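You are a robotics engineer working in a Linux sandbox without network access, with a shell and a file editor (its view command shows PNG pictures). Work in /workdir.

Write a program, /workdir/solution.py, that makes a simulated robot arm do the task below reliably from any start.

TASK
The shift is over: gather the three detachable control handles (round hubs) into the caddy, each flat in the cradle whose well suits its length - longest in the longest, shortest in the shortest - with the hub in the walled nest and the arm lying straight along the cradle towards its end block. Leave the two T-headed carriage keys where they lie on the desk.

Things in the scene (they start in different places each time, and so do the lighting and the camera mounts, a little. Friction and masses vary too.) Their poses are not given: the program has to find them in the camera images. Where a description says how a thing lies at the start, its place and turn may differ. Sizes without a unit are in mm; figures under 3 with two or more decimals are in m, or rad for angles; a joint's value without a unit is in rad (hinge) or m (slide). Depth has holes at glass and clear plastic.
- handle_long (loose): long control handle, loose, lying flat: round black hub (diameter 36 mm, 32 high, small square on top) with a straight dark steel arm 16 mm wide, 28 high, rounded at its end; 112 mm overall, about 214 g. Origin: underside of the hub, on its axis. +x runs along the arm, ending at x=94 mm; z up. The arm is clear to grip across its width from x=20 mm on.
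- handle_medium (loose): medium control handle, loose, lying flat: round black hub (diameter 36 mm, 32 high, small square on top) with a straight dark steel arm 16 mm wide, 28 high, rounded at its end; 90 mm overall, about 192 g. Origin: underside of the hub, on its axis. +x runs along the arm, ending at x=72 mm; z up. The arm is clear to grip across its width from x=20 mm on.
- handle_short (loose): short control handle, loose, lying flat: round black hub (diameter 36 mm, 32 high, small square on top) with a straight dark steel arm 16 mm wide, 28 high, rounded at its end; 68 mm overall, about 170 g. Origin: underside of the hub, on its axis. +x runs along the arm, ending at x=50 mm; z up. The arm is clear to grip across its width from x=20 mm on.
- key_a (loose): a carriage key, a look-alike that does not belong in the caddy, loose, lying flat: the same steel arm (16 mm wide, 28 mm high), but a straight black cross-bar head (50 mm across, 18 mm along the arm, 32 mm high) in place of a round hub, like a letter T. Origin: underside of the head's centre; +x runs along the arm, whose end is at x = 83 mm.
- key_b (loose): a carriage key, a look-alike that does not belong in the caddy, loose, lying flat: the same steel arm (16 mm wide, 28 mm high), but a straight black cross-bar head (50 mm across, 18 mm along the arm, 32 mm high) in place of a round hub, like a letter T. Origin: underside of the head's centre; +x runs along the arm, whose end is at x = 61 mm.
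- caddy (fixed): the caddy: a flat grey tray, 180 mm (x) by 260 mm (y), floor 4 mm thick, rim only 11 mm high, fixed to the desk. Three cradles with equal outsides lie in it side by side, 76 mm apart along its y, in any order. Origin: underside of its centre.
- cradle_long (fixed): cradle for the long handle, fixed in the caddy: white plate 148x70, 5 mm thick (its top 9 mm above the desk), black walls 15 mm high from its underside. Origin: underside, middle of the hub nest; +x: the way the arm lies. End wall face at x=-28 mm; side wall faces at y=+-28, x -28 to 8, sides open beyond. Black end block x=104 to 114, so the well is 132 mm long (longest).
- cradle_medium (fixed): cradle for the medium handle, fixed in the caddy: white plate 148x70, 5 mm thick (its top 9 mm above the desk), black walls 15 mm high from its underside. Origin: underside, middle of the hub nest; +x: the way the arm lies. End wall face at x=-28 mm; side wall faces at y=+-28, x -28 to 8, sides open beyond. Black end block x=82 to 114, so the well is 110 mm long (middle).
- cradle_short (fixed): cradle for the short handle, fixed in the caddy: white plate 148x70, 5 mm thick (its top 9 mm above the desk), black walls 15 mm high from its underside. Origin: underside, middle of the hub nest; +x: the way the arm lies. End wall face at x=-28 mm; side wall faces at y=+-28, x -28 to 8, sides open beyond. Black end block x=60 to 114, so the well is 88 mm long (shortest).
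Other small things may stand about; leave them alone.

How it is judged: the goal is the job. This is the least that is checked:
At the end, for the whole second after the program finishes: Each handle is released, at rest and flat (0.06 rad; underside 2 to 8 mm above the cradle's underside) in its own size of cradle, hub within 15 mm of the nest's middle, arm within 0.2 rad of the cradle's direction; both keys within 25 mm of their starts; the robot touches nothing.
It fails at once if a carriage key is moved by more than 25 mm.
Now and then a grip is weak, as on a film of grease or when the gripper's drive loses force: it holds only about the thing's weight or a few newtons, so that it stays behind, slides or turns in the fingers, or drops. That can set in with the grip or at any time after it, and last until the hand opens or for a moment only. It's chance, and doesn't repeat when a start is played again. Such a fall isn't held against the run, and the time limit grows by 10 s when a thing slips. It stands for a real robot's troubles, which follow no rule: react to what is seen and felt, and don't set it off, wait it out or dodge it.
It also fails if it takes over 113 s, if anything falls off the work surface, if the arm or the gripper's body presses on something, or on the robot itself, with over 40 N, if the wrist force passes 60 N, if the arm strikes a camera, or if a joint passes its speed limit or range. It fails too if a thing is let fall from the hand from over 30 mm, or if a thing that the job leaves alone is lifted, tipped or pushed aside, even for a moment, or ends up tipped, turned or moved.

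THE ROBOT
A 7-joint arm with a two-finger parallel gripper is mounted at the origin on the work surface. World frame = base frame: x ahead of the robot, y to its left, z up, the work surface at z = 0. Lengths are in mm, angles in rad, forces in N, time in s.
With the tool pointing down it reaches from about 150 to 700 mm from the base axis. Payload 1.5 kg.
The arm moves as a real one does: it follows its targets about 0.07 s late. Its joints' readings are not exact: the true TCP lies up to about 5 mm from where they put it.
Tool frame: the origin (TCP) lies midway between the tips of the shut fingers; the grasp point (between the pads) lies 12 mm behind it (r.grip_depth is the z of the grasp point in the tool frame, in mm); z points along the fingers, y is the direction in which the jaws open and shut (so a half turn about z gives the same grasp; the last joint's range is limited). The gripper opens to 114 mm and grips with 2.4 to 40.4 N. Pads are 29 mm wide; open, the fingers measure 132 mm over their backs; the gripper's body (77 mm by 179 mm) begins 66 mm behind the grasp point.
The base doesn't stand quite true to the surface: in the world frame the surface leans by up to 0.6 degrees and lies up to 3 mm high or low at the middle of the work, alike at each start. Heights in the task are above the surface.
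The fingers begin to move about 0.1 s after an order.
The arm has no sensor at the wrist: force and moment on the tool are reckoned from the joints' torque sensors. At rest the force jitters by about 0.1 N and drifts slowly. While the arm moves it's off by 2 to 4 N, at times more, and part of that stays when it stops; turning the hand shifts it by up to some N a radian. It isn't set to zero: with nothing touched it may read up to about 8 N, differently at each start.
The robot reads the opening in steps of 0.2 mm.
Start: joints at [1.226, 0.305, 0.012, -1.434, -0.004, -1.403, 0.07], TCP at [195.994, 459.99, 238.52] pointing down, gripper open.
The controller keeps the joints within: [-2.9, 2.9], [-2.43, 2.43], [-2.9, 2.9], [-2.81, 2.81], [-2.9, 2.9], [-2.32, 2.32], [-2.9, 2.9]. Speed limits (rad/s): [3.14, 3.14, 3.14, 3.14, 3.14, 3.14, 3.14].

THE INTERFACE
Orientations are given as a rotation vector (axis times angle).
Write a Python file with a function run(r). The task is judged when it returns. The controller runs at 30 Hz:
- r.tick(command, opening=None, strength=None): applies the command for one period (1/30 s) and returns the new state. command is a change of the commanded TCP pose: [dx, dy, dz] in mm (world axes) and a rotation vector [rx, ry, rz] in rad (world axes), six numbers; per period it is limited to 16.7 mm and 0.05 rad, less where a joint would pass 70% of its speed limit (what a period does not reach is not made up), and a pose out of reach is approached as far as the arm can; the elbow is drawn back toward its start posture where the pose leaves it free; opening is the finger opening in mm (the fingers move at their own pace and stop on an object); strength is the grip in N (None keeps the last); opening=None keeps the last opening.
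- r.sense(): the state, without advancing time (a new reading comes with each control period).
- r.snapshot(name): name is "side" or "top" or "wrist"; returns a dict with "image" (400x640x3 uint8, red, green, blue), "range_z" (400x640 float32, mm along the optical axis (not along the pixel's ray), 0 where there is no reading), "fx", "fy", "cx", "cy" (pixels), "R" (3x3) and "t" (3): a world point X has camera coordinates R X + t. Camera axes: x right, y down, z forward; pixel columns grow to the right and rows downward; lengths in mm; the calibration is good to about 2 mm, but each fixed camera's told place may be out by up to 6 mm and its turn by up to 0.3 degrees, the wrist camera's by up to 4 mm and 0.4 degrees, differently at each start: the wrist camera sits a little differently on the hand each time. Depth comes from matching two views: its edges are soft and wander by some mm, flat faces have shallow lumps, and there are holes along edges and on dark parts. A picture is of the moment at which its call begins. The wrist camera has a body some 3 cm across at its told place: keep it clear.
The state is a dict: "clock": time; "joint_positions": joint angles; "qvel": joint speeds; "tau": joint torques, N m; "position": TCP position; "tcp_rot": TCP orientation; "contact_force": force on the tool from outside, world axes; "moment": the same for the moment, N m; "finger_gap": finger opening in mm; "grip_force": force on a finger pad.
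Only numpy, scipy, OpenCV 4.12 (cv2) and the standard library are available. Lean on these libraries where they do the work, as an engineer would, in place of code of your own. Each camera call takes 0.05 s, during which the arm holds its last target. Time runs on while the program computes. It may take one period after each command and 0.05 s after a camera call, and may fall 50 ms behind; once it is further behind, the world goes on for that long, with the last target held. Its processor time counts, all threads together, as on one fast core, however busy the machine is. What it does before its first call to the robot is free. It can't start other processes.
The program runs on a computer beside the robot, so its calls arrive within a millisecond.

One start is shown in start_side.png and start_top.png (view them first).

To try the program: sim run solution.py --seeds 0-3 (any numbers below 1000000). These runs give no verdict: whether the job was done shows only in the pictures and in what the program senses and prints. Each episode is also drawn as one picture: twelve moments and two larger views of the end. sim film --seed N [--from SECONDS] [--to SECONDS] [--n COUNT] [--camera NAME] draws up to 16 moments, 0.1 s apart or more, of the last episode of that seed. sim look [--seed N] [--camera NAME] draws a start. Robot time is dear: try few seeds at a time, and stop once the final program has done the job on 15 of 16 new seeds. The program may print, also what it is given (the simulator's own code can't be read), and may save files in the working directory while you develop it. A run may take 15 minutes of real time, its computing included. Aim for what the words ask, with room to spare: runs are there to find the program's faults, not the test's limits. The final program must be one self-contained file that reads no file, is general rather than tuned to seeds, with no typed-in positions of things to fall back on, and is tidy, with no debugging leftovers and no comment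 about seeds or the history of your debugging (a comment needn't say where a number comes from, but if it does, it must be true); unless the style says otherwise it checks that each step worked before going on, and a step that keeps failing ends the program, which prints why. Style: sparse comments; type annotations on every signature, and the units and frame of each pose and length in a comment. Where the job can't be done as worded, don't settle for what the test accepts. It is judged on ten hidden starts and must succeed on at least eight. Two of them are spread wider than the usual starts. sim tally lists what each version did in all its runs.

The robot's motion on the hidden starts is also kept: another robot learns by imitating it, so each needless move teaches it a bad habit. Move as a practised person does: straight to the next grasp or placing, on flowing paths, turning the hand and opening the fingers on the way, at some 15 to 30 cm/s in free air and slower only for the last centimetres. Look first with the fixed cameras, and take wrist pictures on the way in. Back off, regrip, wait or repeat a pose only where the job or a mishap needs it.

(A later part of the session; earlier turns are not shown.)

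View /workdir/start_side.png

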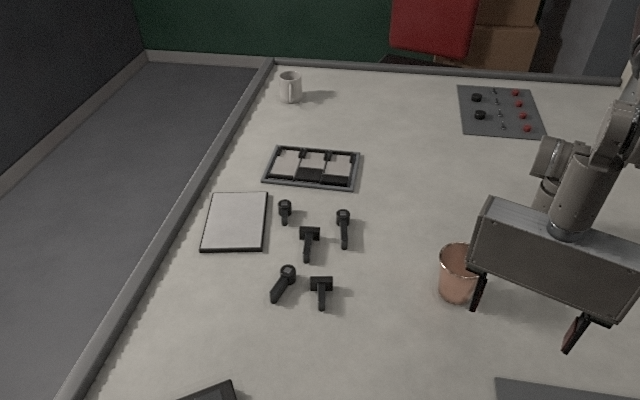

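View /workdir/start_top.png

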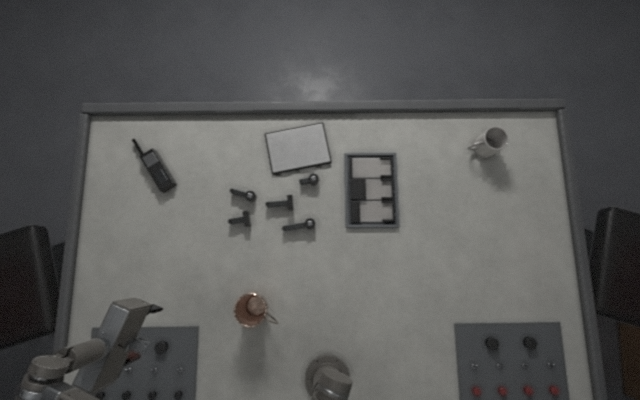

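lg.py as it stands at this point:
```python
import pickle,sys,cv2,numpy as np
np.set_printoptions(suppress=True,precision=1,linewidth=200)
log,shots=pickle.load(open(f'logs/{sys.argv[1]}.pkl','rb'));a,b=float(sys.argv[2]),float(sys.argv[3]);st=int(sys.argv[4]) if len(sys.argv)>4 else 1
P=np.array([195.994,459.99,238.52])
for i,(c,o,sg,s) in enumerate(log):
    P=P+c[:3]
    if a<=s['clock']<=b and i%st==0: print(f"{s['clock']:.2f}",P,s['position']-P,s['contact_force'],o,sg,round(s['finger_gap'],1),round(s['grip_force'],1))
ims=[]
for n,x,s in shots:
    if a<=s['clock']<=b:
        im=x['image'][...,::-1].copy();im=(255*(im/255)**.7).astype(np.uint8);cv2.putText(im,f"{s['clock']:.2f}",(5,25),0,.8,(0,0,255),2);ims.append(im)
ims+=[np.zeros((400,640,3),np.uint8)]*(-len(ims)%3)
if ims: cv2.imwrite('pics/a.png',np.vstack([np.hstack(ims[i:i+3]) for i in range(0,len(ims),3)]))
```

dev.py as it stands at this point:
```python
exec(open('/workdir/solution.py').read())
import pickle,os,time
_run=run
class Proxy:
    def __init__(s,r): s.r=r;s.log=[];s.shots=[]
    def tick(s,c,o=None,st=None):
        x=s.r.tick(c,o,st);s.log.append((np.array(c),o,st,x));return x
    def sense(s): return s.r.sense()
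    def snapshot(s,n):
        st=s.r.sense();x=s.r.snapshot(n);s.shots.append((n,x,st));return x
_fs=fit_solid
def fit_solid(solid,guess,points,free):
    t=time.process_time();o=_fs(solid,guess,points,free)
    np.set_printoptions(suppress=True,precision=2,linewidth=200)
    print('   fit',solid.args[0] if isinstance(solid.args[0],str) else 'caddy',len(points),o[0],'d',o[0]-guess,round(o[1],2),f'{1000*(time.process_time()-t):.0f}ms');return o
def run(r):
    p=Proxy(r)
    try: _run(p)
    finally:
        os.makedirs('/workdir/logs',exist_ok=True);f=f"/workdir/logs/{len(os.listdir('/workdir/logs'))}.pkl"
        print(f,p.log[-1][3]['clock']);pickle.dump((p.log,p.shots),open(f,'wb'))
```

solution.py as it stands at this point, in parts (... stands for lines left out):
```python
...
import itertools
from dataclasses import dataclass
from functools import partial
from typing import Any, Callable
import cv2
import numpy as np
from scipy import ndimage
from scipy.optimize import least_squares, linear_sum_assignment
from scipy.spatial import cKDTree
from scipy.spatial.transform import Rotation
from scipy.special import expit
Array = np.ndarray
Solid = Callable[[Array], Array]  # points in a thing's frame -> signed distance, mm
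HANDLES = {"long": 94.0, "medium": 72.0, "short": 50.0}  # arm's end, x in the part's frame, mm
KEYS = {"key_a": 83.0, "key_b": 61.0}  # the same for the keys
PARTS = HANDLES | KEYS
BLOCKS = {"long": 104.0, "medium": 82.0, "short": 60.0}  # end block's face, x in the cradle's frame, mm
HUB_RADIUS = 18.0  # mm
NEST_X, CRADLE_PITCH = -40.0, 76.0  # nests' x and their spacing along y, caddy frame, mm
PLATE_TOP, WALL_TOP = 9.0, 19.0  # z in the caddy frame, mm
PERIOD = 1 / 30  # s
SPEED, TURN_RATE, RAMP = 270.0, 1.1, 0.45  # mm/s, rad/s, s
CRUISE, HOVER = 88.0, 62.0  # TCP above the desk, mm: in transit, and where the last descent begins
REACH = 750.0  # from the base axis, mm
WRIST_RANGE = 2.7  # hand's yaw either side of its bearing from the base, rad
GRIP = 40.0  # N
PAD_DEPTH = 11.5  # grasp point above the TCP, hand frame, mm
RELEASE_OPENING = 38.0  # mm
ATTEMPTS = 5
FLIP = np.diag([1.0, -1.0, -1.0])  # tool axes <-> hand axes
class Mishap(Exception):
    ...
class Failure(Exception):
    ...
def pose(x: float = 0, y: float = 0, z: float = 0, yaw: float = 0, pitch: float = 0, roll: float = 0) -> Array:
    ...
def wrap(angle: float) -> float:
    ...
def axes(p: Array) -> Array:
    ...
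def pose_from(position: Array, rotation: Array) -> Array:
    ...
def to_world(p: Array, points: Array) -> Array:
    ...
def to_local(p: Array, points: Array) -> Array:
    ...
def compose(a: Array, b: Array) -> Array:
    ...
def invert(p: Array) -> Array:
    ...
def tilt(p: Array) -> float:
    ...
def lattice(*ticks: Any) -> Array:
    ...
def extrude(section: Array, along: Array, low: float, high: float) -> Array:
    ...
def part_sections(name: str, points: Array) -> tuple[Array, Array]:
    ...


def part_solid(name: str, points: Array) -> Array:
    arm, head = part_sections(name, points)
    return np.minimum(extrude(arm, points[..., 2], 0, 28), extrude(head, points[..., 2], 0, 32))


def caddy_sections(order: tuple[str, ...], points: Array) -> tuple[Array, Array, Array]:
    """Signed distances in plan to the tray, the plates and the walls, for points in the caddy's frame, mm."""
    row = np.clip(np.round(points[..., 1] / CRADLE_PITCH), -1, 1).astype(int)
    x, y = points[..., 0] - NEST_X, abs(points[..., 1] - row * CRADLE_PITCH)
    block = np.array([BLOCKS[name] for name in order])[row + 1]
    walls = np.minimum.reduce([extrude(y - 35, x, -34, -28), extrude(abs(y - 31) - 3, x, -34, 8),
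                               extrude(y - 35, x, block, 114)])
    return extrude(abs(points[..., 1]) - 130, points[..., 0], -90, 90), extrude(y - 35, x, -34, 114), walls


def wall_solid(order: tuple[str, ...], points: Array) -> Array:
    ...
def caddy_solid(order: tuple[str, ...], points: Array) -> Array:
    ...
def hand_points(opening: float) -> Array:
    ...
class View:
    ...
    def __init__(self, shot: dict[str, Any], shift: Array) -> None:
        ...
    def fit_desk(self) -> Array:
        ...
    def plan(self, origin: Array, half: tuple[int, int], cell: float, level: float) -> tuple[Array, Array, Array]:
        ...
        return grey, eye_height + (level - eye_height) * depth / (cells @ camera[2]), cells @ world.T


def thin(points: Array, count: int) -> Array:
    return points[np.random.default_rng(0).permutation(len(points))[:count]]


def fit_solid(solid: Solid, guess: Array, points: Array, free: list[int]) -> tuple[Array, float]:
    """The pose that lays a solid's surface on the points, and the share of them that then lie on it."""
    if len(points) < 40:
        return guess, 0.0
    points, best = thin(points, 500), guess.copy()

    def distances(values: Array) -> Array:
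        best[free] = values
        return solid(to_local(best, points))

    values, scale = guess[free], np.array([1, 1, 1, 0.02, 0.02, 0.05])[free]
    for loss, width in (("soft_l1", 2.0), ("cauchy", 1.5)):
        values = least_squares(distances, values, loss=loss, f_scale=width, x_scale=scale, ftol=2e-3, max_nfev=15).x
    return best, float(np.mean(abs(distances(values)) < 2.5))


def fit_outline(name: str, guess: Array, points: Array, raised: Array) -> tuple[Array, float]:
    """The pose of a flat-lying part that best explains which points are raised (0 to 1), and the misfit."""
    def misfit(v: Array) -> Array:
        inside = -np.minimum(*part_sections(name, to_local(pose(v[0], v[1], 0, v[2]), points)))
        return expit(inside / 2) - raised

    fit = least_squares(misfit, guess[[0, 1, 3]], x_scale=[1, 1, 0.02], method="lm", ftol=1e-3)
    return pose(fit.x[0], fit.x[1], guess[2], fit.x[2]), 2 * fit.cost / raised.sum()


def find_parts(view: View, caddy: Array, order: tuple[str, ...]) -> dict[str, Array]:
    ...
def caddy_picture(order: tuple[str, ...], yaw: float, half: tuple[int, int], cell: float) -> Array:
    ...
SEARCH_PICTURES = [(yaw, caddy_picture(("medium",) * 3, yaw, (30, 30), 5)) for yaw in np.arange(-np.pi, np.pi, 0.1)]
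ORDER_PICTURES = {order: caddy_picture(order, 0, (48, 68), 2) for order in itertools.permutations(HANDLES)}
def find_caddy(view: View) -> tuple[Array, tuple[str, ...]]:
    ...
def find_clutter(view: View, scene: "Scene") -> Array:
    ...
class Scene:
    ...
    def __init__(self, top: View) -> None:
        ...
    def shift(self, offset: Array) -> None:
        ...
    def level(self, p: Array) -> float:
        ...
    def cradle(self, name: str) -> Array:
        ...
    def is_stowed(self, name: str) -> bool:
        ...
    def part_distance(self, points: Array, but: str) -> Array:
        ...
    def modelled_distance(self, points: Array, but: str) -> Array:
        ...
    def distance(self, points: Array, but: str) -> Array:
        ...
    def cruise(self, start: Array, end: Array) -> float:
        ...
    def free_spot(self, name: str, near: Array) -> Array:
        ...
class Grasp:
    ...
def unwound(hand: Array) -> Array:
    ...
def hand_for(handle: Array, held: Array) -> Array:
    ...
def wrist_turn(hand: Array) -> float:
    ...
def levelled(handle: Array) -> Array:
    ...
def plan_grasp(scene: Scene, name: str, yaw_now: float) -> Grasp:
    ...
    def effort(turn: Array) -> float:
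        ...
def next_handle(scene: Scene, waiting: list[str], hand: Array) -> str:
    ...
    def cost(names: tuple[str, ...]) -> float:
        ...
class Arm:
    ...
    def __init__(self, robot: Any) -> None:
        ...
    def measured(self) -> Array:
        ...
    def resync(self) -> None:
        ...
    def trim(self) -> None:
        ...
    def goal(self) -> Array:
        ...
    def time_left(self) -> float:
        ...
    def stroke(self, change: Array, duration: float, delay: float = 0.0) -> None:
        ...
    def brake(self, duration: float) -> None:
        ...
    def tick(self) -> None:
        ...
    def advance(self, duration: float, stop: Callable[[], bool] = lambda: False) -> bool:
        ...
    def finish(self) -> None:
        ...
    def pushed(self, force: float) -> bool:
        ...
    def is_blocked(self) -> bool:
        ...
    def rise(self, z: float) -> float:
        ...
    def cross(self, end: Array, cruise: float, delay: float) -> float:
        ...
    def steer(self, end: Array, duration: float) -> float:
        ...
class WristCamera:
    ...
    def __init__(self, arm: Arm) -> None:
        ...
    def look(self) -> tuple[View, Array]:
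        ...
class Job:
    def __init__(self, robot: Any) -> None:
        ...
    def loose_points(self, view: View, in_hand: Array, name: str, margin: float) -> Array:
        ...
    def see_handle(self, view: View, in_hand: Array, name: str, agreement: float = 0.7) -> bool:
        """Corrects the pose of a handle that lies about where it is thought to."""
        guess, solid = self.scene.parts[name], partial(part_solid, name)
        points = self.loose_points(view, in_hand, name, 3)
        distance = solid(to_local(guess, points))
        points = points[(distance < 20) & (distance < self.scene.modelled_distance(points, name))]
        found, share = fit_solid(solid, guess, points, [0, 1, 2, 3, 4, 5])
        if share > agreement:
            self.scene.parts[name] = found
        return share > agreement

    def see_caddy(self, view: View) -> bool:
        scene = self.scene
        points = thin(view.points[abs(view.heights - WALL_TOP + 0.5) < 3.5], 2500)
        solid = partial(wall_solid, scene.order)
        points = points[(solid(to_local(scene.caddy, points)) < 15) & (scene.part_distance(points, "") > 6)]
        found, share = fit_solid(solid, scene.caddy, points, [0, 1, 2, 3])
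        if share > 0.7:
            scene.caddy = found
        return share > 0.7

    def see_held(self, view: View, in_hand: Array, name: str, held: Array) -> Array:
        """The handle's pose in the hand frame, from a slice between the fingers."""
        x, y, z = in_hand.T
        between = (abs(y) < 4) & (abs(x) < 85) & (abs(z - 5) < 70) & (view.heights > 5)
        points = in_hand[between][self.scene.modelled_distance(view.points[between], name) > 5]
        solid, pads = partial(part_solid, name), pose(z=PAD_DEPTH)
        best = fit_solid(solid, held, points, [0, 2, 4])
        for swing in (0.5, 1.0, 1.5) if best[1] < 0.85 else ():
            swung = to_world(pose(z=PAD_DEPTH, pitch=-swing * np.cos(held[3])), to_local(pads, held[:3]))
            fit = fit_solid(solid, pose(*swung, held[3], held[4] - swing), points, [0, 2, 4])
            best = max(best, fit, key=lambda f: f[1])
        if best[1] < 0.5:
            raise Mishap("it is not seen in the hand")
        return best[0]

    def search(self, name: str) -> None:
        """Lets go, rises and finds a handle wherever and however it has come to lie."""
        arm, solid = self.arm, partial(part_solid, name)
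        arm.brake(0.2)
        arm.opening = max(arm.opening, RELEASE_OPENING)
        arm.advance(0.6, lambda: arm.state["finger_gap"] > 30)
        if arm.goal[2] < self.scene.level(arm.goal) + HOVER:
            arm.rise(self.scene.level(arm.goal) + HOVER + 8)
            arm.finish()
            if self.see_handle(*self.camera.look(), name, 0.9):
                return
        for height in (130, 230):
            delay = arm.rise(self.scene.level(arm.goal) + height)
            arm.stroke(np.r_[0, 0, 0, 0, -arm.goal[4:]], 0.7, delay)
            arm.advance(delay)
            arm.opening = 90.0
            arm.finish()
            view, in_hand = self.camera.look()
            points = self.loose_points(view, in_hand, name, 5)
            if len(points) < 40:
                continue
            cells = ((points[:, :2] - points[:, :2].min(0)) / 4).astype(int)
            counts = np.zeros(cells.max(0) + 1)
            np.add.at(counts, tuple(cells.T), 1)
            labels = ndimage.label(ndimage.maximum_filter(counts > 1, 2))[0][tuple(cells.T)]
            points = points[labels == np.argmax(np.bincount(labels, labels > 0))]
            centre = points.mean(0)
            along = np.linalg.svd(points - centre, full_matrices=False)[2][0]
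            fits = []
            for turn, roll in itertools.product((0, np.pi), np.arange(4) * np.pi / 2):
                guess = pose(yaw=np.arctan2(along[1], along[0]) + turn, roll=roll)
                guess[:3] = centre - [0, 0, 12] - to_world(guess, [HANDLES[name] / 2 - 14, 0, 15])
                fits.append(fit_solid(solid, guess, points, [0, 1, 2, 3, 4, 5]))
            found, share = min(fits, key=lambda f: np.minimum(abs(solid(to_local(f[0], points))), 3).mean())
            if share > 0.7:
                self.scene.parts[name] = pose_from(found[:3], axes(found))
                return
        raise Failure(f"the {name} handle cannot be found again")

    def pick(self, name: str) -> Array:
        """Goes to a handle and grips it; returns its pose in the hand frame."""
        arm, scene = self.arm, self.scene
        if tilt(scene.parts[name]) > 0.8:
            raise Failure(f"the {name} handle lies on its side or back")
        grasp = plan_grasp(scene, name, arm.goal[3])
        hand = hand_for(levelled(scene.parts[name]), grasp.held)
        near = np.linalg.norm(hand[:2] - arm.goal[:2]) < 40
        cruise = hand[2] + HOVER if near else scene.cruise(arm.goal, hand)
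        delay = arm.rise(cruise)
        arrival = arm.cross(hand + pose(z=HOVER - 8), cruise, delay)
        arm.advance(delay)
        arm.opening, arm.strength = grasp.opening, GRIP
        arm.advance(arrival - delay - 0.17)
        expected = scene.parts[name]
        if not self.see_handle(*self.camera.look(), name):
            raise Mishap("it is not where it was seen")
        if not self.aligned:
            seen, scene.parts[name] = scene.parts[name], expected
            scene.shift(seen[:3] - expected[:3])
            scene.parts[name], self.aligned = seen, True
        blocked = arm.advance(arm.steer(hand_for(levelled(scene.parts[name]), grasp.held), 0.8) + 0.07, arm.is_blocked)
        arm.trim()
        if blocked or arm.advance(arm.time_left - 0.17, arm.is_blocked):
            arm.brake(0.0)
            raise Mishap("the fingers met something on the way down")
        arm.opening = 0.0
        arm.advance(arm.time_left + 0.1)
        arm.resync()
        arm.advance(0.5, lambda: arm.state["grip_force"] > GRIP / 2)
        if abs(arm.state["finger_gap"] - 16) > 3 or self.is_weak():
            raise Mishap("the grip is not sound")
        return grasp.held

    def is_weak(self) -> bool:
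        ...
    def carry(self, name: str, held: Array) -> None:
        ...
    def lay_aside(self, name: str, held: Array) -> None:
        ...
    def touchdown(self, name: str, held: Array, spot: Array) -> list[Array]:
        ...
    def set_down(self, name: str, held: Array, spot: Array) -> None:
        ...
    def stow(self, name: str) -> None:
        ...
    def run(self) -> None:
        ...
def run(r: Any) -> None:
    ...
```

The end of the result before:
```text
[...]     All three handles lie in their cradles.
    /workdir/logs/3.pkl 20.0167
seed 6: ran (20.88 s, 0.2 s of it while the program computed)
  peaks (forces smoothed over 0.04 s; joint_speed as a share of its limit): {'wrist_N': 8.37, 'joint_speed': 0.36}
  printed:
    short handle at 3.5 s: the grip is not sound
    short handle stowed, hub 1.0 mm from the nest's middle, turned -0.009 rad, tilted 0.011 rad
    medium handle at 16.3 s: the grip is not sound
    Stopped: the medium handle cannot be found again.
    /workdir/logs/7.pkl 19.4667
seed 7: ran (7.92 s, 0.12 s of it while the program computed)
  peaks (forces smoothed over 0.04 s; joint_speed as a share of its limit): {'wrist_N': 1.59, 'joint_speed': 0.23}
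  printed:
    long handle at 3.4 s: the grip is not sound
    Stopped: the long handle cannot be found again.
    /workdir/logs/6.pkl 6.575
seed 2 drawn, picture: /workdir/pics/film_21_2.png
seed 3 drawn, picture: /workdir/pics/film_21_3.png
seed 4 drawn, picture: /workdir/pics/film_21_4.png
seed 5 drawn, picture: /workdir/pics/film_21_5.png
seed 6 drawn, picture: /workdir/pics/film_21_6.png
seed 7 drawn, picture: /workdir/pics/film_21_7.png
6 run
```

```bash
cd /workdir; python3 lg.py 7 15.5 19.5 2; cp pics/a.png pics/b.png; python3 lg.py 6 2.2 7 2
```

View /workdir/pics/a.png

View /workdir/pics/b.png

```text
15.53 [632.1 311.9  49.4] [-0.3  4.8  6.9] [-3.9  4.   1.1] 42 40.0 42.1 0.0
15.60 [632.3 311.2  45.8] [-0.2  2.6  4. ] [-3.7  4.3 -1. ] 0.0 40.0 42.1 0.0
15.67 [632.3 311.2  44.4] [0.3 0.4 1.6] [-4.8  5.1  0.9] 0.0 40.0 42.1 0.0
15.73 [632.3 311.2  44.2] [ 0.8 -0.9  0.5] [-2.1  6.6 -0.6] 0.0 40.0 38.1 0.0
15.80 [632.3 311.2  44.2] [ 0.7 -0.3  0.3] [-2.2  6.4 -1.1] 0.0 40.0 31.6 0.0
15.87 [632.3 311.2  44.2] [ 0.5 -0.2  0.3] [-1.5  5.8 -1.2] 0.0 40.0 24.3 0.0
15.93 [632.3 311.2  44.2] [ 0.5 -0.3  0.4] [-2.1  5.6 -1.2] 0.0 40.0 16.8 0.0
16.00 [632.3 311.2  44.2] [ 0.5 -0.6  0.4] [-1.7  4.7 -1.5] 0.0 40.0 9.3 0.0
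16.07 [632.3 311.2  44.2] [ 0.6 -0.9  0.4] [-2.8  5.1 -1.3] 0.0 40.0 2.8 0.0
16.13 [632.3 311.2  44.2] [ 0.6 -1.2  0.3] [-3.1  4.8 -0.1] 0.0 40.0 0.7 0.0
16.20 [632.3 311.2  44.2] [ 0.5 -1.4 -0. ] [-3.   4.  -0.1] 0.0 40.0 0.5 0.0
16.27 [632.3 311.2  44.2] [ 0.2 -1.1 -0.2] [-3.1  4.3  0.3] 0.0 40.0 0.5 0.0
16.33 [632.3 311.2  44.2] [-0.1 -0.7 -0.3] [-4.1  4.1  0.6] 0.0 40.0 0.5 0.0
16.40 [632.3 311.2  44.2] [-0.3 -0.5 -0.4] [-3.7  3.9  0.4] 38.0 40.0 0.5 0.0
16.47 [632.3 311.2  44.2] [-0.5 -0.4 -0.5] [-3.2  3.7  0.8] 38.0 40.0 1.8 0.0
16.53 [632.3 311.2  44.2] [-0.6 -0.4 -0.6] [-3.1  3.8  0.6] 38.0 40.0 7.5 0.0
16.60 [632.3 311.2  44.2] [-0.7 -0.3 -0.7] [-2.9  4.3 -0.1] 38.0 40.0 14.5 0.0
16.67 [632.3 311.2  44.2] [-0.8 -0.3 -0.7] [-2.6  4.2 -0.1] 38.0 40.0 22.0 0.0
16.73 [632.3 311.2  44.2] [-0.9 -0.4 -0.8] [-2.4  3.5 -0. ] 38.0 40.0 29.5 0.0
16.80 [632.3 311.2  44.3] [-0.9 -0.4 -0.9] [-2.7  3.1 -0. ] 38.0 40.0 35.7 0.0
16.87 [632.3 311.2  46. ] [-0.8 -0.3 -2.5] [-3.3  3.1 -0.3] 38.0 40.0 37.5 0.0
16.93 [632.3 311.2  51.9] [-0.7 -0.2 -7.1] [-3.5  4.2 -0.3] 38.0 40.0 37.8 0.0
17.00 [632.3 311.2  62.6] [ -1.3  -0.6 -14.7] [-2.7  3.7 -2.5] 38.0 40.0 38.0 0.0
17.07 [632.3 311.2  76.7] [ -1.9  -1.6 -20.3] [-4.4  5.4 -0.3] 38.0 40.0 38.0 0.0
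17.13 [632.3 311.2  90.7] [ -0.9  -2.  -20.6] [-3.1  4.3 -0.8] 38.0 40.0 38.0 0.0
17.20 [632.3 311.2 101.4] [ -0.   -1.9 -16.6] [-2.9  4.1 -0.7] 38.0 40.0 38.0 0.0
17.27 [632.3 311.2 107.3] [  0.5  -1.5 -10.9] [-4.7  4.9  0. ] 38.0 40.0 38.0 0.0
17.33 [632.3 311.2 109.1] [ 0.6 -1.4 -6. ] [-2.4  5.3 -0.5] 38.0 40.0 38.0 0.0
17.45 [632.3 311.2 109.2] [-0.1 -0.8 -3.2] [-3.1  4.8  0.7] 38.0 40.0 38.0 0.0
17.52 [632.3 311.2 110.8] [-0.4 -0.7 -4.4] [-3.   4.3 -0.2] 38.0 40.0 38.0 0.0
17.58 [632.3 311.2 116.3] [-0.8 -0.6 -7.9] [-4.1  4.2 -2.9] 38.0 40.0 38.0 0.0
17.65 [632.3 311.2 126.3] [ -1.   -0.4 -12.1] [-4.   4.8 -1.6] 38.0 40.0 38.0 0.0
17.72 [632.3 311.2 139.1] [ -0.8  -0.2 -14.5] [-4.5  3.8 -0.3] 90.0 40.0 38.0 0.0
17.78 [632.3 311.2 151.9] [ -0.3  -0.1 -14.1] [-2.9  3.3 -0.7] 90.0 40.0 38.0 0.0
17.85 [632.3 311.2 161.9] [  0.    0.3 -10.7] [-3.6  6.1  1.5] 90.0 40.0 41.9 0.0
17.92 [632.3 311.2 167.4] [-0.1  1.3 -5.8] [-2.8  3.3  1.2] 90.0 40.0 48.4 0.0
17.98 [632.3 311.2 169.1] [-1.1  3.4 -1.5] [-3.8  3.8  0.1] 90.0 40.0 55.7 0.0
18.05 [632.3 311.2 169.1] [-1.5  5.9  1.3] [-4.5  4.9  0. ] 90.0 40.0 63.2 0.0
18.12 [632.3 311.2 169.1] [-0.6  3.9  1.9] [-4.2  5.   0.5] 90.0 40.0 70.7 0.0
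18.18 [632.3 311.2 169.1] [0.2 1.7 1.4] [-2.9  6.2  2.8] 90.0 40.0 78.2 0.0
18.25 [632.3 311.2 169.1] [ 1.3 -1.2  1. ] [-4.3  4.6  1.6] 90.0 40.0 85.7 0.0
18.32 [632.3 311.2 169.1] [ 2.  -3.7  0.8] [-3.8  3.2  2. ] 90.0 40.0 89.0 0.0
18.38 [632.3 311.2 169.1] [ 0.9 -2.7  0.5] [-3.6  4.7  0.9] 90.0 40.0 89.8 0.0
18.50 [632.3 311.2 169.6] [ 0.5 -1.4 -0.4] [-3.7  4.1  0.9] 90.0 40.0 90.0 0.0
18.57 [632.3 311.2 172.8] [ 0.6 -1.2 -3.5] [-3.2  4.1  1.3] 90.0 40.0 90.0 0.0
18.63 [632.3 311.2 180.6] [-1.1 -1.7 -9.6] [-5.1  5.  -1.4] 90.0 40.0 90.0 0.0
18.70 [632.3 311.2 193.4] [ -2.2  -2.4 -14.2] [-2.6  3.9 -0.9] 90.0 40.0 90.0 0.0
18.77 [632.3 311.2 210.1] [ -2.   -2.2 -16.9] [-4.   4.3 -1.7] 90.0 40.0 90.0 0.0
18.83 [632.3 311.2 228.2] [ -1.   -1.5 -15.5] [-4.4  4.3 -0. ] 90.0 40.0 90.0 0.0
18.90 [632.3 311.2 244.8] [ -0.1  -1.1 -12.3] [-3.   4.1  0.7] 90.0 40.0 90.0 0.0
18.97 [632.3 311.2 257.6] [-0.  -1.1 -7.7] [-3.5  2.7  1.7] 90.0 40.0 90.0 0.0
19.03 [632.3 311.2 265.5] [-0.1 -1.2 -2.4] [-3.4  4.8  0.9] 90.0 40.0 90.0 0.0
19.10 [632.3 311.2 268.7] [-0.2 -1.2  2.2] [-2.6  5.2  0.8] 90.0 40.0 90.0 0.0
19.17 [632.3 311.2 269.1] [-0.4 -1.2  4.8] [-1.9  5.9  1. ] 90.0 40.0 90.0 0.0
19.23 [632.3 311.2 269.1] [-0.6 -1.3  4.9] [-1.8  5.4  1. ] 90.0 40.0 90.0 0.0
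19.30 [632.3 311.2 269.1] [-0.6 -1.1  3.7] [-1.7  5.6  1.7] 90.0 40.0 90.0 0.0
19.37 [632.3 311.2 269.1] [-0.5 -0.9  2.5] [-2.7  4.5  1.3] 90.0 40.0 90.0 0.0
19.43 [632.3 311.2 269.1] [-0.4 -0.6  1.6] [-2.   3.7  2.1] 90.0 40.0 90.0 0.0
2.24 [460.7 225.1  64.8] [1.4 4.5 7.6] [-1.  -2.5  0.1] 42 40.0 42.1 0.0
2.31 [460.8 224.3  60.4] [-0.4  2.6  6.2] [ 2.7 -3.1  0.2] 42 40.0 42.1 0.0
2.38 [460.8 224.3  56.8] [-0.6  0.7  4.6] [ 1.1 -0.8 -0.9] 42 40.0 42.1 0.0
2.44 [460.8 224.3  54.1] [ 0.4 -0.5  3.4] [ 0.2 -1.8  0.8] 42 40.0 42.1 0.0
2.51 [460.4 224.3  51.9] [ 0.9 -0.9  2.6] [-0.3 -1.4  1.1] 42 40.0 42.1 0.0
2.58 [458.6 224.5  50. ] [ 2.1 -0.5  2.1] [-1.4 -1.   0.7] 42 40.0 42.1 0.0
2.64 [456.8 224.7  48.6] [ 3.  -0.4  1.6] [ 0.9 -0.4  0.6] 42 40.0 42.1 0.0
2.71 [456.4 224.7  47.7] [ 2.  -0.5  1. ] [ 2.1 -0.9  1.8] 0.0 40.0 42.1 0.0
2.77 [456.4 224.7  47.4] [ 0.6 -0.7  0.4] [ 1.7 -1.1  1.1] 0.0 40.0 42.1 0.0
2.84 [456.4 224.7  47.3] [-0.3 -0.6  0.1] [ 1.8 -1.   1.4] 0.0 40.0 38.1 0.0
2.91 [456.4 224.7  47.3] [-0.5 -0.2 -0. ] [ 1.9 -1.1  1.5] 0.0 40.0 31.6 0.0
2.98 [456.4 224.7  47.3] [-0.4  0.3 -0.1] [ 1.4 -1.4  0.8] 0.0 40.0 24.3 0.0
3.04 [456.4 224.7  47.3] [-0.4  0.5 -0.3] [ 1.3 -1.7  1. ] 0.0 40.0 16.8 0.0
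3.11 [456.4 224.7  47.3] [-0.4  0.5 -0.4] [ 1.3 -1.7  0.4] 0.0 40.0 9.3 0.0
3.17 [456.4 224.7  47.3] [-0.4  0.4 -0.6] [ 1.8 -1.8 -0.1] 0.0 40.0 2.8 0.0
3.24 [456.4 224.7  47.3] [-0.4  0.3 -0.7] [ 1.5 -1.8  0.4] 0.0 40.0 0.7 0.0
3.31 [456.4 224.7  47.3] [-0.4  0.2 -0.8] [ 1.9 -1.4  0.4] 0.0 40.0 0.5 0.0
3.38 [456.4 224.7  47.3] [-0.4  0.  -0.9] [ 1.7 -2.   0.3] 0.0 40.0 0.5 0.0
3.44 [456.4 224.7  47.3] [-0.3 -0.1 -1. ] [ 1.5 -1.7  0. ] 0.0 40.0 0.5 0.0
3.51 [456.4 224.7  47.3] [-0.3 -0.1 -1.1] [ 1.6 -2.5  0.3] 38.0 40.0 0.5 0.0
3.58 [456.4 224.7  47.3] [-0.3 -0.2 -1.3] [ 0.9 -2.   0. ] 38.0 40.0 1.8 0.0
3.64 [456.4 224.7  47.3] [-0.3 -0.3 -1.3] [ 0.8 -1.9  0. ] 38.0 40.0 7.5 0.0
3.71 [456.4 224.7  47.3] [-0.3 -0.2 -1.4] [ 0.4 -2.3 -0.4] 38.0 40.0 14.5 0.0
3.77 [456.4 224.7  47.3] [-0.3 -0.2 -1.4] [ 0.6 -2.9 -1. ] 38.0 40.0 22.0 0.0
3.84 [456.4 224.7  47.3] [-0.2 -0.2 -1. ] [ 0.6 -2.4 -1.3] 38.0 40.0 29.5 0.0
3.91 [456.4 224.7  47.4] [-0.1 -0.1 -0.8] [ 0.3 -2.2 -0.6] 38.0 40.0 35.7 0.0
3.98 [456.4 224.7  49. ] [ 0.   0.  -2.1] [ 0.6 -2.  -0.6] 38.0 40.0 37.5 0.0
4.04 [456.4 224.7  54.5] [ 0.2  0.1 -6.1] [ 2.  -1.1 -2.3] 38.0 40.0 37.8 0.0
4.11 [456.4 224.7  64.5] [ -2.7  -1.4 -11.4] [ 2.3 -3.5 -0.8] 38.0 40.0 38.0 0.0
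4.17 [456.4 224.7  77.3] [ -4.   -2.3 -14.7] [ 0.  -3.8 -1.1] 38.0 40.0 38.0 0.0
4.24 [456.4 224.7  90.1] [ -2.4  -1.5 -14.6] [-0.8 -3.2  0.5] 38.0 40.0 38.0 0.0
4.31 [456.4 224.7 100. ] [ -0.8  -0.6 -11.5] [ 0.1 -2.8  1.7] 38.0 40.0 38.0 0.0
4.38 [456.4 224.7 105.6] [-0.5 -0.5 -6.7] [ 1.1 -2.5  1.9] 38.0 40.0 38.0 0.0
4.44 [456.4 224.7 107.2] [-0.3 -0.4 -2.4] [ 2.2 -1.8  0.8] 38.0 40.0 38.0 0.0
4.56 [456.4 224.7 107.3] [-0.6 -0.4 -0.5] [ 1.6 -1.4  0.5] 38.0 40.0 38.0 0.0
4.62 [456.4 224.7 108.9] [-0.9 -0.4 -2. ] [ 1.6 -0.7  0.6] 38.0 40.0 38.0 0.0
4.69 [456.4 224.7 114.5] [-1.  -0.5 -6.1] [ 1.1 -1.2 -0.3] 38.0 40.0 38.0 0.0
4.76 [456.4 224.7 124.4] [ -1.2  -0.5 -10.7] [-0.5 -3.7 -0.2] 38.0 40.0 38.0 0.0
4.83 [456.4 224.7 137.2] [ -0.9  -0.4 -13.6] [ 0.6 -1.2 -0.7] 90.0 40.0 38.0 0.0
4.89 [456.4 224.7 150.1] [ -0.5  -0.2 -13.7] [-0.1 -3.2  0.8] 90.0 40.0 38.0 0.0
4.96 [456.4 224.7 160. ] [  0.1  -0.1 -10.6] [ 0.8 -2.2  1.2] 90.0 40.0 41.9 0.0
5.03 [456.4 224.7 165.5] [ 0.5  0.1 -5.9] [-0.1 -2.5  1.8] 90.0 40.0 48.4 0.0
5.09 [456.4 224.7 167.2] [ 0.6  0.2 -1.6] [ 0.1 -1.3  1.8] 90.0 40.0 55.7 0.0
5.16 [456.4 224.7 167.2] [0.3 0.1 0. ] [-0.1 -1.1  1.3] 90.0 40.0 63.2 0.0
5.22 [456.4 224.7 167.2] [-0.1 -0.  -0.1] [-0.7 -1.8  0.3] 90.0 40.0 70.7 0.0
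5.29 [456.4 224.7 167.2] [-0.  0. -0.] [-0.8 -2.   0.6] 90.0 40.0 78.2 0.0
5.36 [456.4 224.7 167.2] [ 0.   0.1 -0. ] [-0.9 -2.   0.7] 90.0 40.0 85.7 0.0
5.42 [456.4 224.7 167.2] [ 0.1  0.1 -0.1] [-0.5 -1.7  0.1] 90.0 40.0 89.0 0.0
5.49 [456.4 224.7 167.2] [ 0.2  0.1 -0. ] [-0.7 -1.3 -0.1] 90.0 40.0 89.8 0.0
5.61 [456.4 224.7 167.7] [ 0.2  0.2 -0.2] [-1.2 -1.3 -0.4] 90.0 40.0 90.0 0.0
5.67 [456.4 224.7 170.9] [ 0.1  0.1 -3.1] [ 0.7 -1.8 -0. ] 90.0 40.0 90.0 0.0
5.74 [456.4 224.7 178.7] [-1.4 -0.6 -8.4] [ 1.  -2.   0.1] 90.0 40.0 90.0 0.0
5.81 [456.4 224.7 191.5] [ -2.2  -1.1 -13.5] [ 1.2 -1.8 -1.9] 90.0 40.0 90.0 0.0
5.88 [456.4 224.7 208.2] [ -2.   -1.  -17.4] [ 1.1 -1.3 -0.7] 90.0 40.0 90.0 0.0
5.94 [456.4 224.7 226.3] [ -1.4  -0.7 -18.9] [-1.2 -3.5 -1.5] 90.0 40.0 90.0 0.0
6.01 [456.4 224.7 242.9] [ -0.6  -0.4 -17.4] [ 0.7 -2.5  1.4] 90.0 40.0 90.0 0.0
6.08 [456.4 224.7 255.8] [  0.1  -0.1 -13.3] [-0.3 -1.3  1.1] 90.0 40.0 90.0 0.0
6.14 [456.4 224.7 263.6] [ 0.3  0.  -8. ] [-0.5 -1.6  0.4] 90.0 40.0 90.0 0.0
6.21 [456.4 224.7 266.8] [ 0.4 -0.  -3.1] [ 1.  -0.7  1.5] 90.0 40.0 90.0 0.0
6.28 [456.4 224.7 267.2] [ 0.2 -0.  -0.3] [ 0.4 -2.4  2. ] 90.0 40.0 90.0 0.0
6.34 [456.4 224.7 267.2] [-0.2 -0.1  0. ] [-0.2 -2.1  1.3] 90.0 40.0 90.0 0.0
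6.41 [456.4 224.7 267.2] [-0.4 -0.2  0. ] [-0.8 -2.2  1.8] 90.0 40.0 90.0 0.0
6.47 [456.4 224.7 267.2] [-0.4 -0.2  0. ] [-0.5 -2.3  2.1] 90.0 40.0 90.0 0.0
6.54 [456.4 224.7 267.2] [-0.3 -0.2  0. ] [-0.2 -2.2  2.1] 90.0 40.0 90.0 0.0
```

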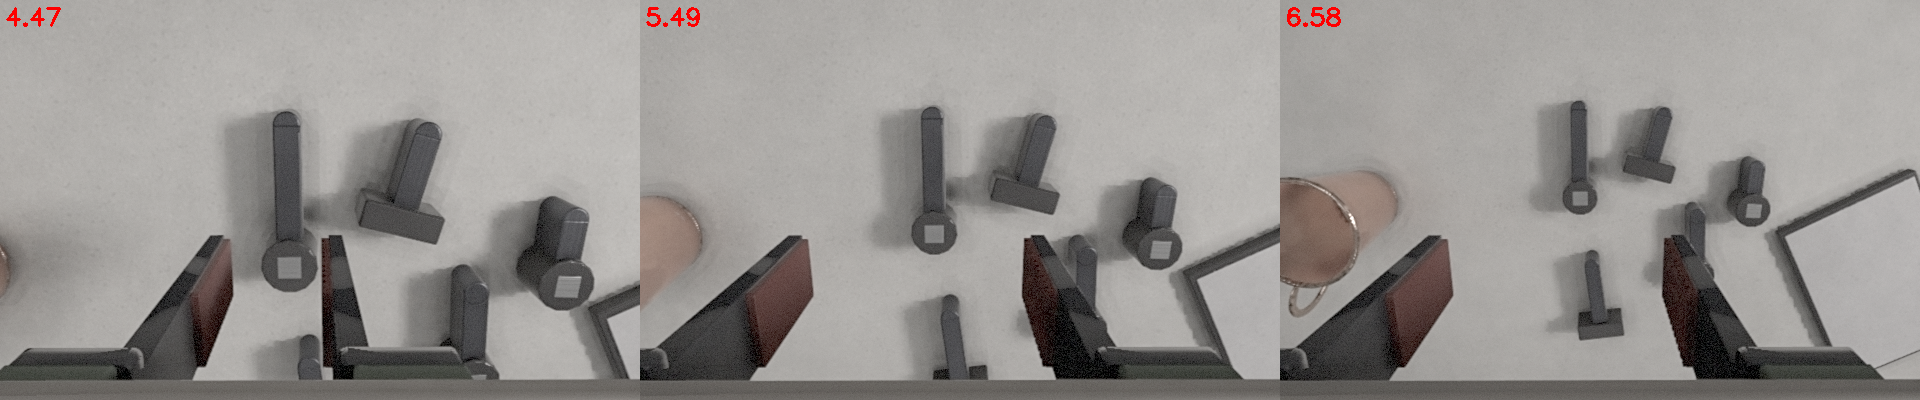

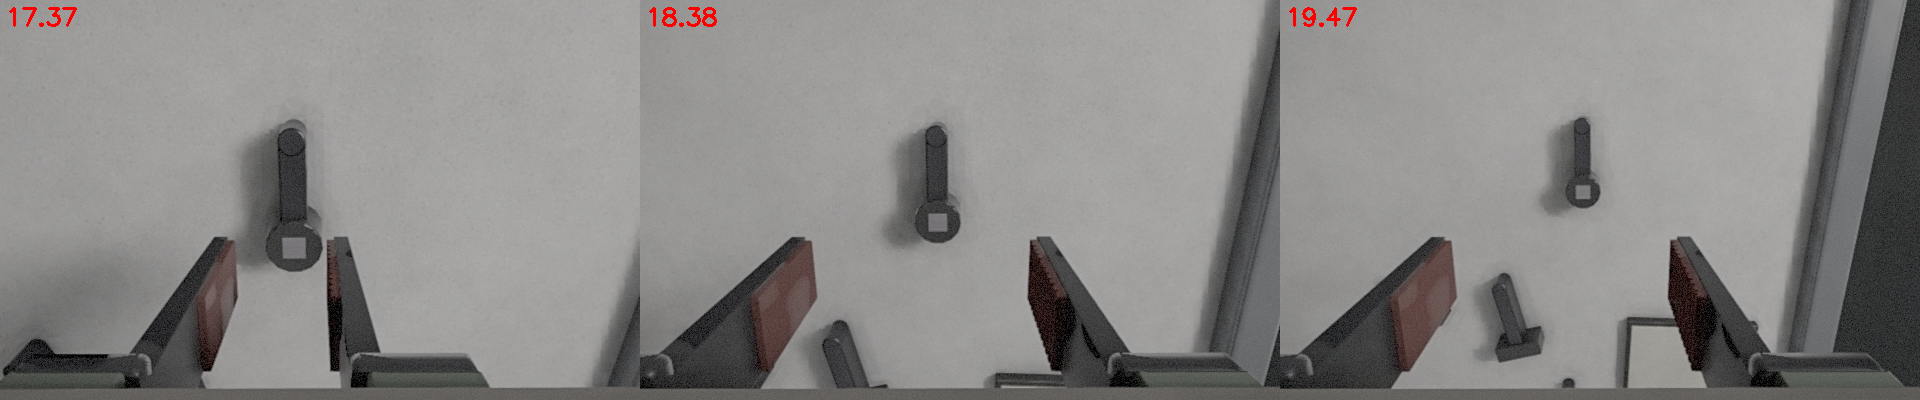

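```bash
cd /workdir; python3 - <<'E'
s=open('solution.py').read()
def rep(a,b):
    global s
    assert s.count(a)==1,(a,s.count(a));s=s.replace(a,b)
a=s.index("def fit_solid");b=s.index("def fit_outline")
s=s[:a]+'''def fit_solid(solid: Solid, guess: Array, points: Array, coarse: list[int], fine: list[int]) -> tuple[Array, float]:
    """The pose near a guess that lays a solid's surface on the points, and the share of them that then lie on it.
    The two lists name the pose's entries that are free in the coarse and in the fine pass."""
    if len(points) < 40:
        return guess, 0.0
    points, best = thin(points, 600), guess
    for free, loss in ((coarse, "soft_l1"), (fine, "cauchy")):
        steps = np.diag([3, 3, 2, 0.05, 0.05, 0.1])[free]
        fit = least_squares(lambda v: solid(to_local(best + v @ steps, points)), np.zeros(len(free)),
                            bounds=(-8, 8), loss=loss, f_scale=1.5, ftol=1e-3, max_nfev=20)
        best = best + fit.x @ steps
    return best, float(np.mean(abs(fit.fun) < 2.5))


'''+s[b:]
rep('''

def thin(''','''
    def sees_through(self, points: Array) -> float:
        """The share of some world points, mm, behind which the camera sees something else."""
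        u, v, depth = self.intrinsics @ self.rotation @ (points - self.eye).T
        seen = ndimage.map_coordinates(self.depth, [v / depth, u / depth], order=0)
        return float(np.mean(seen > depth + 3))


def thin(''')
rep('''def caddy_sections''','''def handle_core(name: str) -> Array:
    """Points well inside a handle, in its frame, mm."""
    return np.vstack([lattice(np.linspace(20, HANDLES[name] - 7, 10), [-3, 3], [7, 21]),
                      lattice([-9, 0, 9], [-9, 9], [6, 26])])


def caddy_sections''')
rep('''        guess, solid = self.scene.parts[name], partial(part_solid, name)
''','''        guess, solid = self.scene.parts[name].copy(), partial(part_solid, name)
''')
rep('''        found, share = fit_solid(solid, guess, points, [0, 1, 2, 3, 4, 5])
        if share''','''        found, share = fit_solid(solid, guess, points, [0, 1, 3], [0, 1, 2, 3, 4, 5])
        share -= view.sees_through(to_world(found, handle_core(name)))
        if share''')
rep("points, [0, 1, 2, 3])","points, [0, 1, 3], [0, 1, 2, 3])")
rep("held, points, [0, 2, 4])","held, points, [0, 2, 4], [0, 2, 4])")
rep("swing), points, [0, 2, 4])","swing), points, [0, 2, 4], [0, 2, 4])")
rep('''                fits.append(fit_solid(solid, guess, points, [0, 1, 2, 3, 4, 5]))
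            found, share = min(fits, key=lambda f: np.minimum(abs(solid(to_local(f[0], points))), 3).mean())
''','''                found, share = fit_solid(solid, guess, points, [0, 1, 2, 3, 4], [0, 1, 2, 3, 4, 5])
                share -= view.sees_through(to_world(found, handle_core(name)))
                fits.append((share - np.minimum(abs(solid(to_local(found, points))), 3).mean() / 3, found, share))
            _, found, share = max(fits, key=lambda fit: fit[0])
''')
rep('''        expected = scene.parts[name]
        if not self.see_handle(*self.camera.look(), name):
            raise Mishap("it is not where it was seen")
        if not self.aligned:
            seen, scene.parts[name] = scene.parts[name], expected
            scene.shift(seen[:3] - expected[:3])
            scene.parts[name], self.aligned = seen, True
''','''        self.locate(name)
''')
rep('''    def pick(self''','''    def locate(self, name: str) -> None:
        """Takes the close look before a grasp; the first also brings the top camera's scene into line."""
        scene = self.scene
        view, in_hand = self.camera.look()
        expected = scene.parts[name]
        scene.shift(np.array([0, 0, view.desk @ [*expected[:2], 1] - scene.level(expected)]))
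        if not self.see_handle(view, in_hand, name):
            raise Mishap("it is not where it was seen")
        if not self.aligned:
            seen = scene.parts[name].copy()
            scene.shift(np.r_[seen[:2] - expected[:2], 0])
            scene.parts[name], self.aligned = seen, True

    def pick(self''')
rep("self.scene.parts[name].copy(), partial","self.scene.parts[name], partial")
open('solution.py','w').write(s)
E
sed -i 's/points,free):/points,*free):/; s/_fs(solid,guess,points,free)/_fs(solid,guess,points,*free)/' dev.py
cat > off2.py <<'E'
import pickle,time,sys
from solution import *
np.set_printoptions(suppress=True,precision=2,linewidth=200)
class F:
    def __init__(s,shots): s.shots=shots;s.i=0;s.st=shots[0][2]
    def tick(s,*a): return s.st
    def sense(s): return s.st
    def snapshot(s,n): x=s.shots[s.i];s.i+=1;return x[1]
def load(k):
    log,shots=pickle.load(open(f'logs/{k}.pkl','rb'));f=F(shots);j=Job(f)
    def look(i):
        f.i=i;f.st=j.arm.state=shots[i][2];return j.camera.look()
    return j,shots,look
if __name__=='__main__':
  rng=np.random.default_rng(0)
  for k in range(8):
    j,shots,look=load(k);sc=j.scene
    for i,(n,x,st) in enumerate(shots):
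        if i<2 or not (41<st['finger_gap']<43): continue
        name=min(HANDLES,key=lambda n:np.linalg.norm(to_world(sc.parts[n],[37,0,0])[:2]-st['position'][:2]))
        t=time.time();v,h=look(i);g=sc.parts[name].copy();g[2]=v.desk@[*g[:2],1]
        sc.parts[name]=g;ok=j.see_handle(v,h,name);ref=sc.parts[name].copy();t=time.time()-t;E=[];oks=0
        for _ in range(15):
            sc.parts[name]=ref*[1,1,1,1,0,0]+rng.uniform(-1,1,6)*[14,14,2,.13,0,0];oks+=j.see_handle(v,h,name);E.append(sc.parts[name]-ref)
        sc.parts[name]=ref
        print(k,i,name,ok,round(t,3),ref-g,oks,abs(np.array(E)).max(0))
E
python3 off2.py
```

```text
0 2 medium True 0.016 [  5.83 -10.89   0.05  -0.02   0.    -0.01] 15 [0.39 0.34 0.14 0.01 0.   0.01]
0 6 long True 0.021 [  4.96 -12.45   0.2   -0.01   0.    -0.01] 15 [0.3  0.26 0.08 0.01 0.   0.01]
0 10 short True 0.016 [  5.   -11.32   0.29   0.02   0.01   0.01] 15 [0.27 0.2  0.08 0.01 0.   0.01]
1 2 long True 0.015 [ 0.96 -5.24  0.    0.02  0.   -0.01] 15 [0.37 0.34 0.09 0.01 0.   0.01]
1 10 medium True 0.018 [-1.86 -4.43  0.15 -0.07  0.01 -0.01] 15 [0.26 0.24 0.1  0.   0.   0.02]
1 14 short True 0.013 [-0.63 -4.75  0.19 -0.08  0.01  0.  ] 15 [0.41 0.16 0.09 0.01 0.   0.01]
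2 2 long True 0.016 [ 5.99 -4.9   0.13  0.01  0.    0.  ] 15 [0.37 0.38 0.09 0.01 0.   0.01]
2 6 short True 0.022 [ 6.35 -7.51  0.19 -0.03  0.    0.01] 15 [0.27 0.19 0.05 0.01 0.   0.01]
2 10 medium True 0.021 [ 5.   -8.65  0.16 -0.    0.01  0.  ] 15 [0.3  0.46 0.09 0.01 0.   0.01]
3 2 long True 0.015 [ 4.07 -2.12  0.19  0.02  0.   -0.01] 15 [0.31 0.42 0.13 0.   0.   0.01]
3 6 medium True 0.013 [ 1.1  -4.82 -0.06  0.03  0.   -0.  ] 15 [0.41 0.23 0.05 0.01 0.   0.01]
3 10 short True 0.014 [ 3.66 -4.4   0.13  0.05  0.   -0.  ] 15 [0.2  0.12 0.07 0.   0.   0.01]
4 2 long True 0.014 [ 4.17 -2.88  0.03  0.04  0.    0.  ] 15 [0.37 0.41 0.12 0.   0.   0.02]
4 6 short True 0.012 [ 2.22 -3.35  0.13  0.06  0.01 -0.01] 15 [0.26 0.24 0.06 0.01 0.   0.01]
4 10 medium True 0.013 [ 1.44 -1.99 -0.01 -0.04  0.    0.  ] 15 [0.21 0.36 0.07 0.01 0.   0.01]
5 2 long True 0.014 [ 1.29 -4.24  0.05  0.03  0.    0.  ] 15 [0.21 0.2  0.09 0.01 0.   0.02]
5 6 short True 0.017 [-1.27 -6.17  0.06 -0.01 -0.   -0.01] 15 [0.08 0.07 0.   0.   0.   0.  ]
5 10 medium True 0.016 [ 0.44 -4.6  -0.05  0.02  0.   -0.02] 15 [0.25 0.34 0.07 0.01 0.   0.02]
6 2 long True 0.019 [ 0.21 -4.65 -0.06 -0.01  0.01 -0.  ] 15 [0.33 0.36 0.08 0.01 0.   0.01]
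7 2 short True 0.014 [ 5.63 -2.68  0.03  0.06  0.    0.  ] 15 [0.18 0.15 0.07 0.01 0.   0.01]
7 5 short True 0.017 [-0.1  -0.33 -0.03  0.01 -0.    0.01] 15 [0.12 0.28 0.11 0.   0.   0.01]
7 9 medium True 0.013 [ 5.3  -6.81 -0.09  0.01  0.   -0.01] 15 [0.32 0.22 0.07 0.01 0.   0.01]
```

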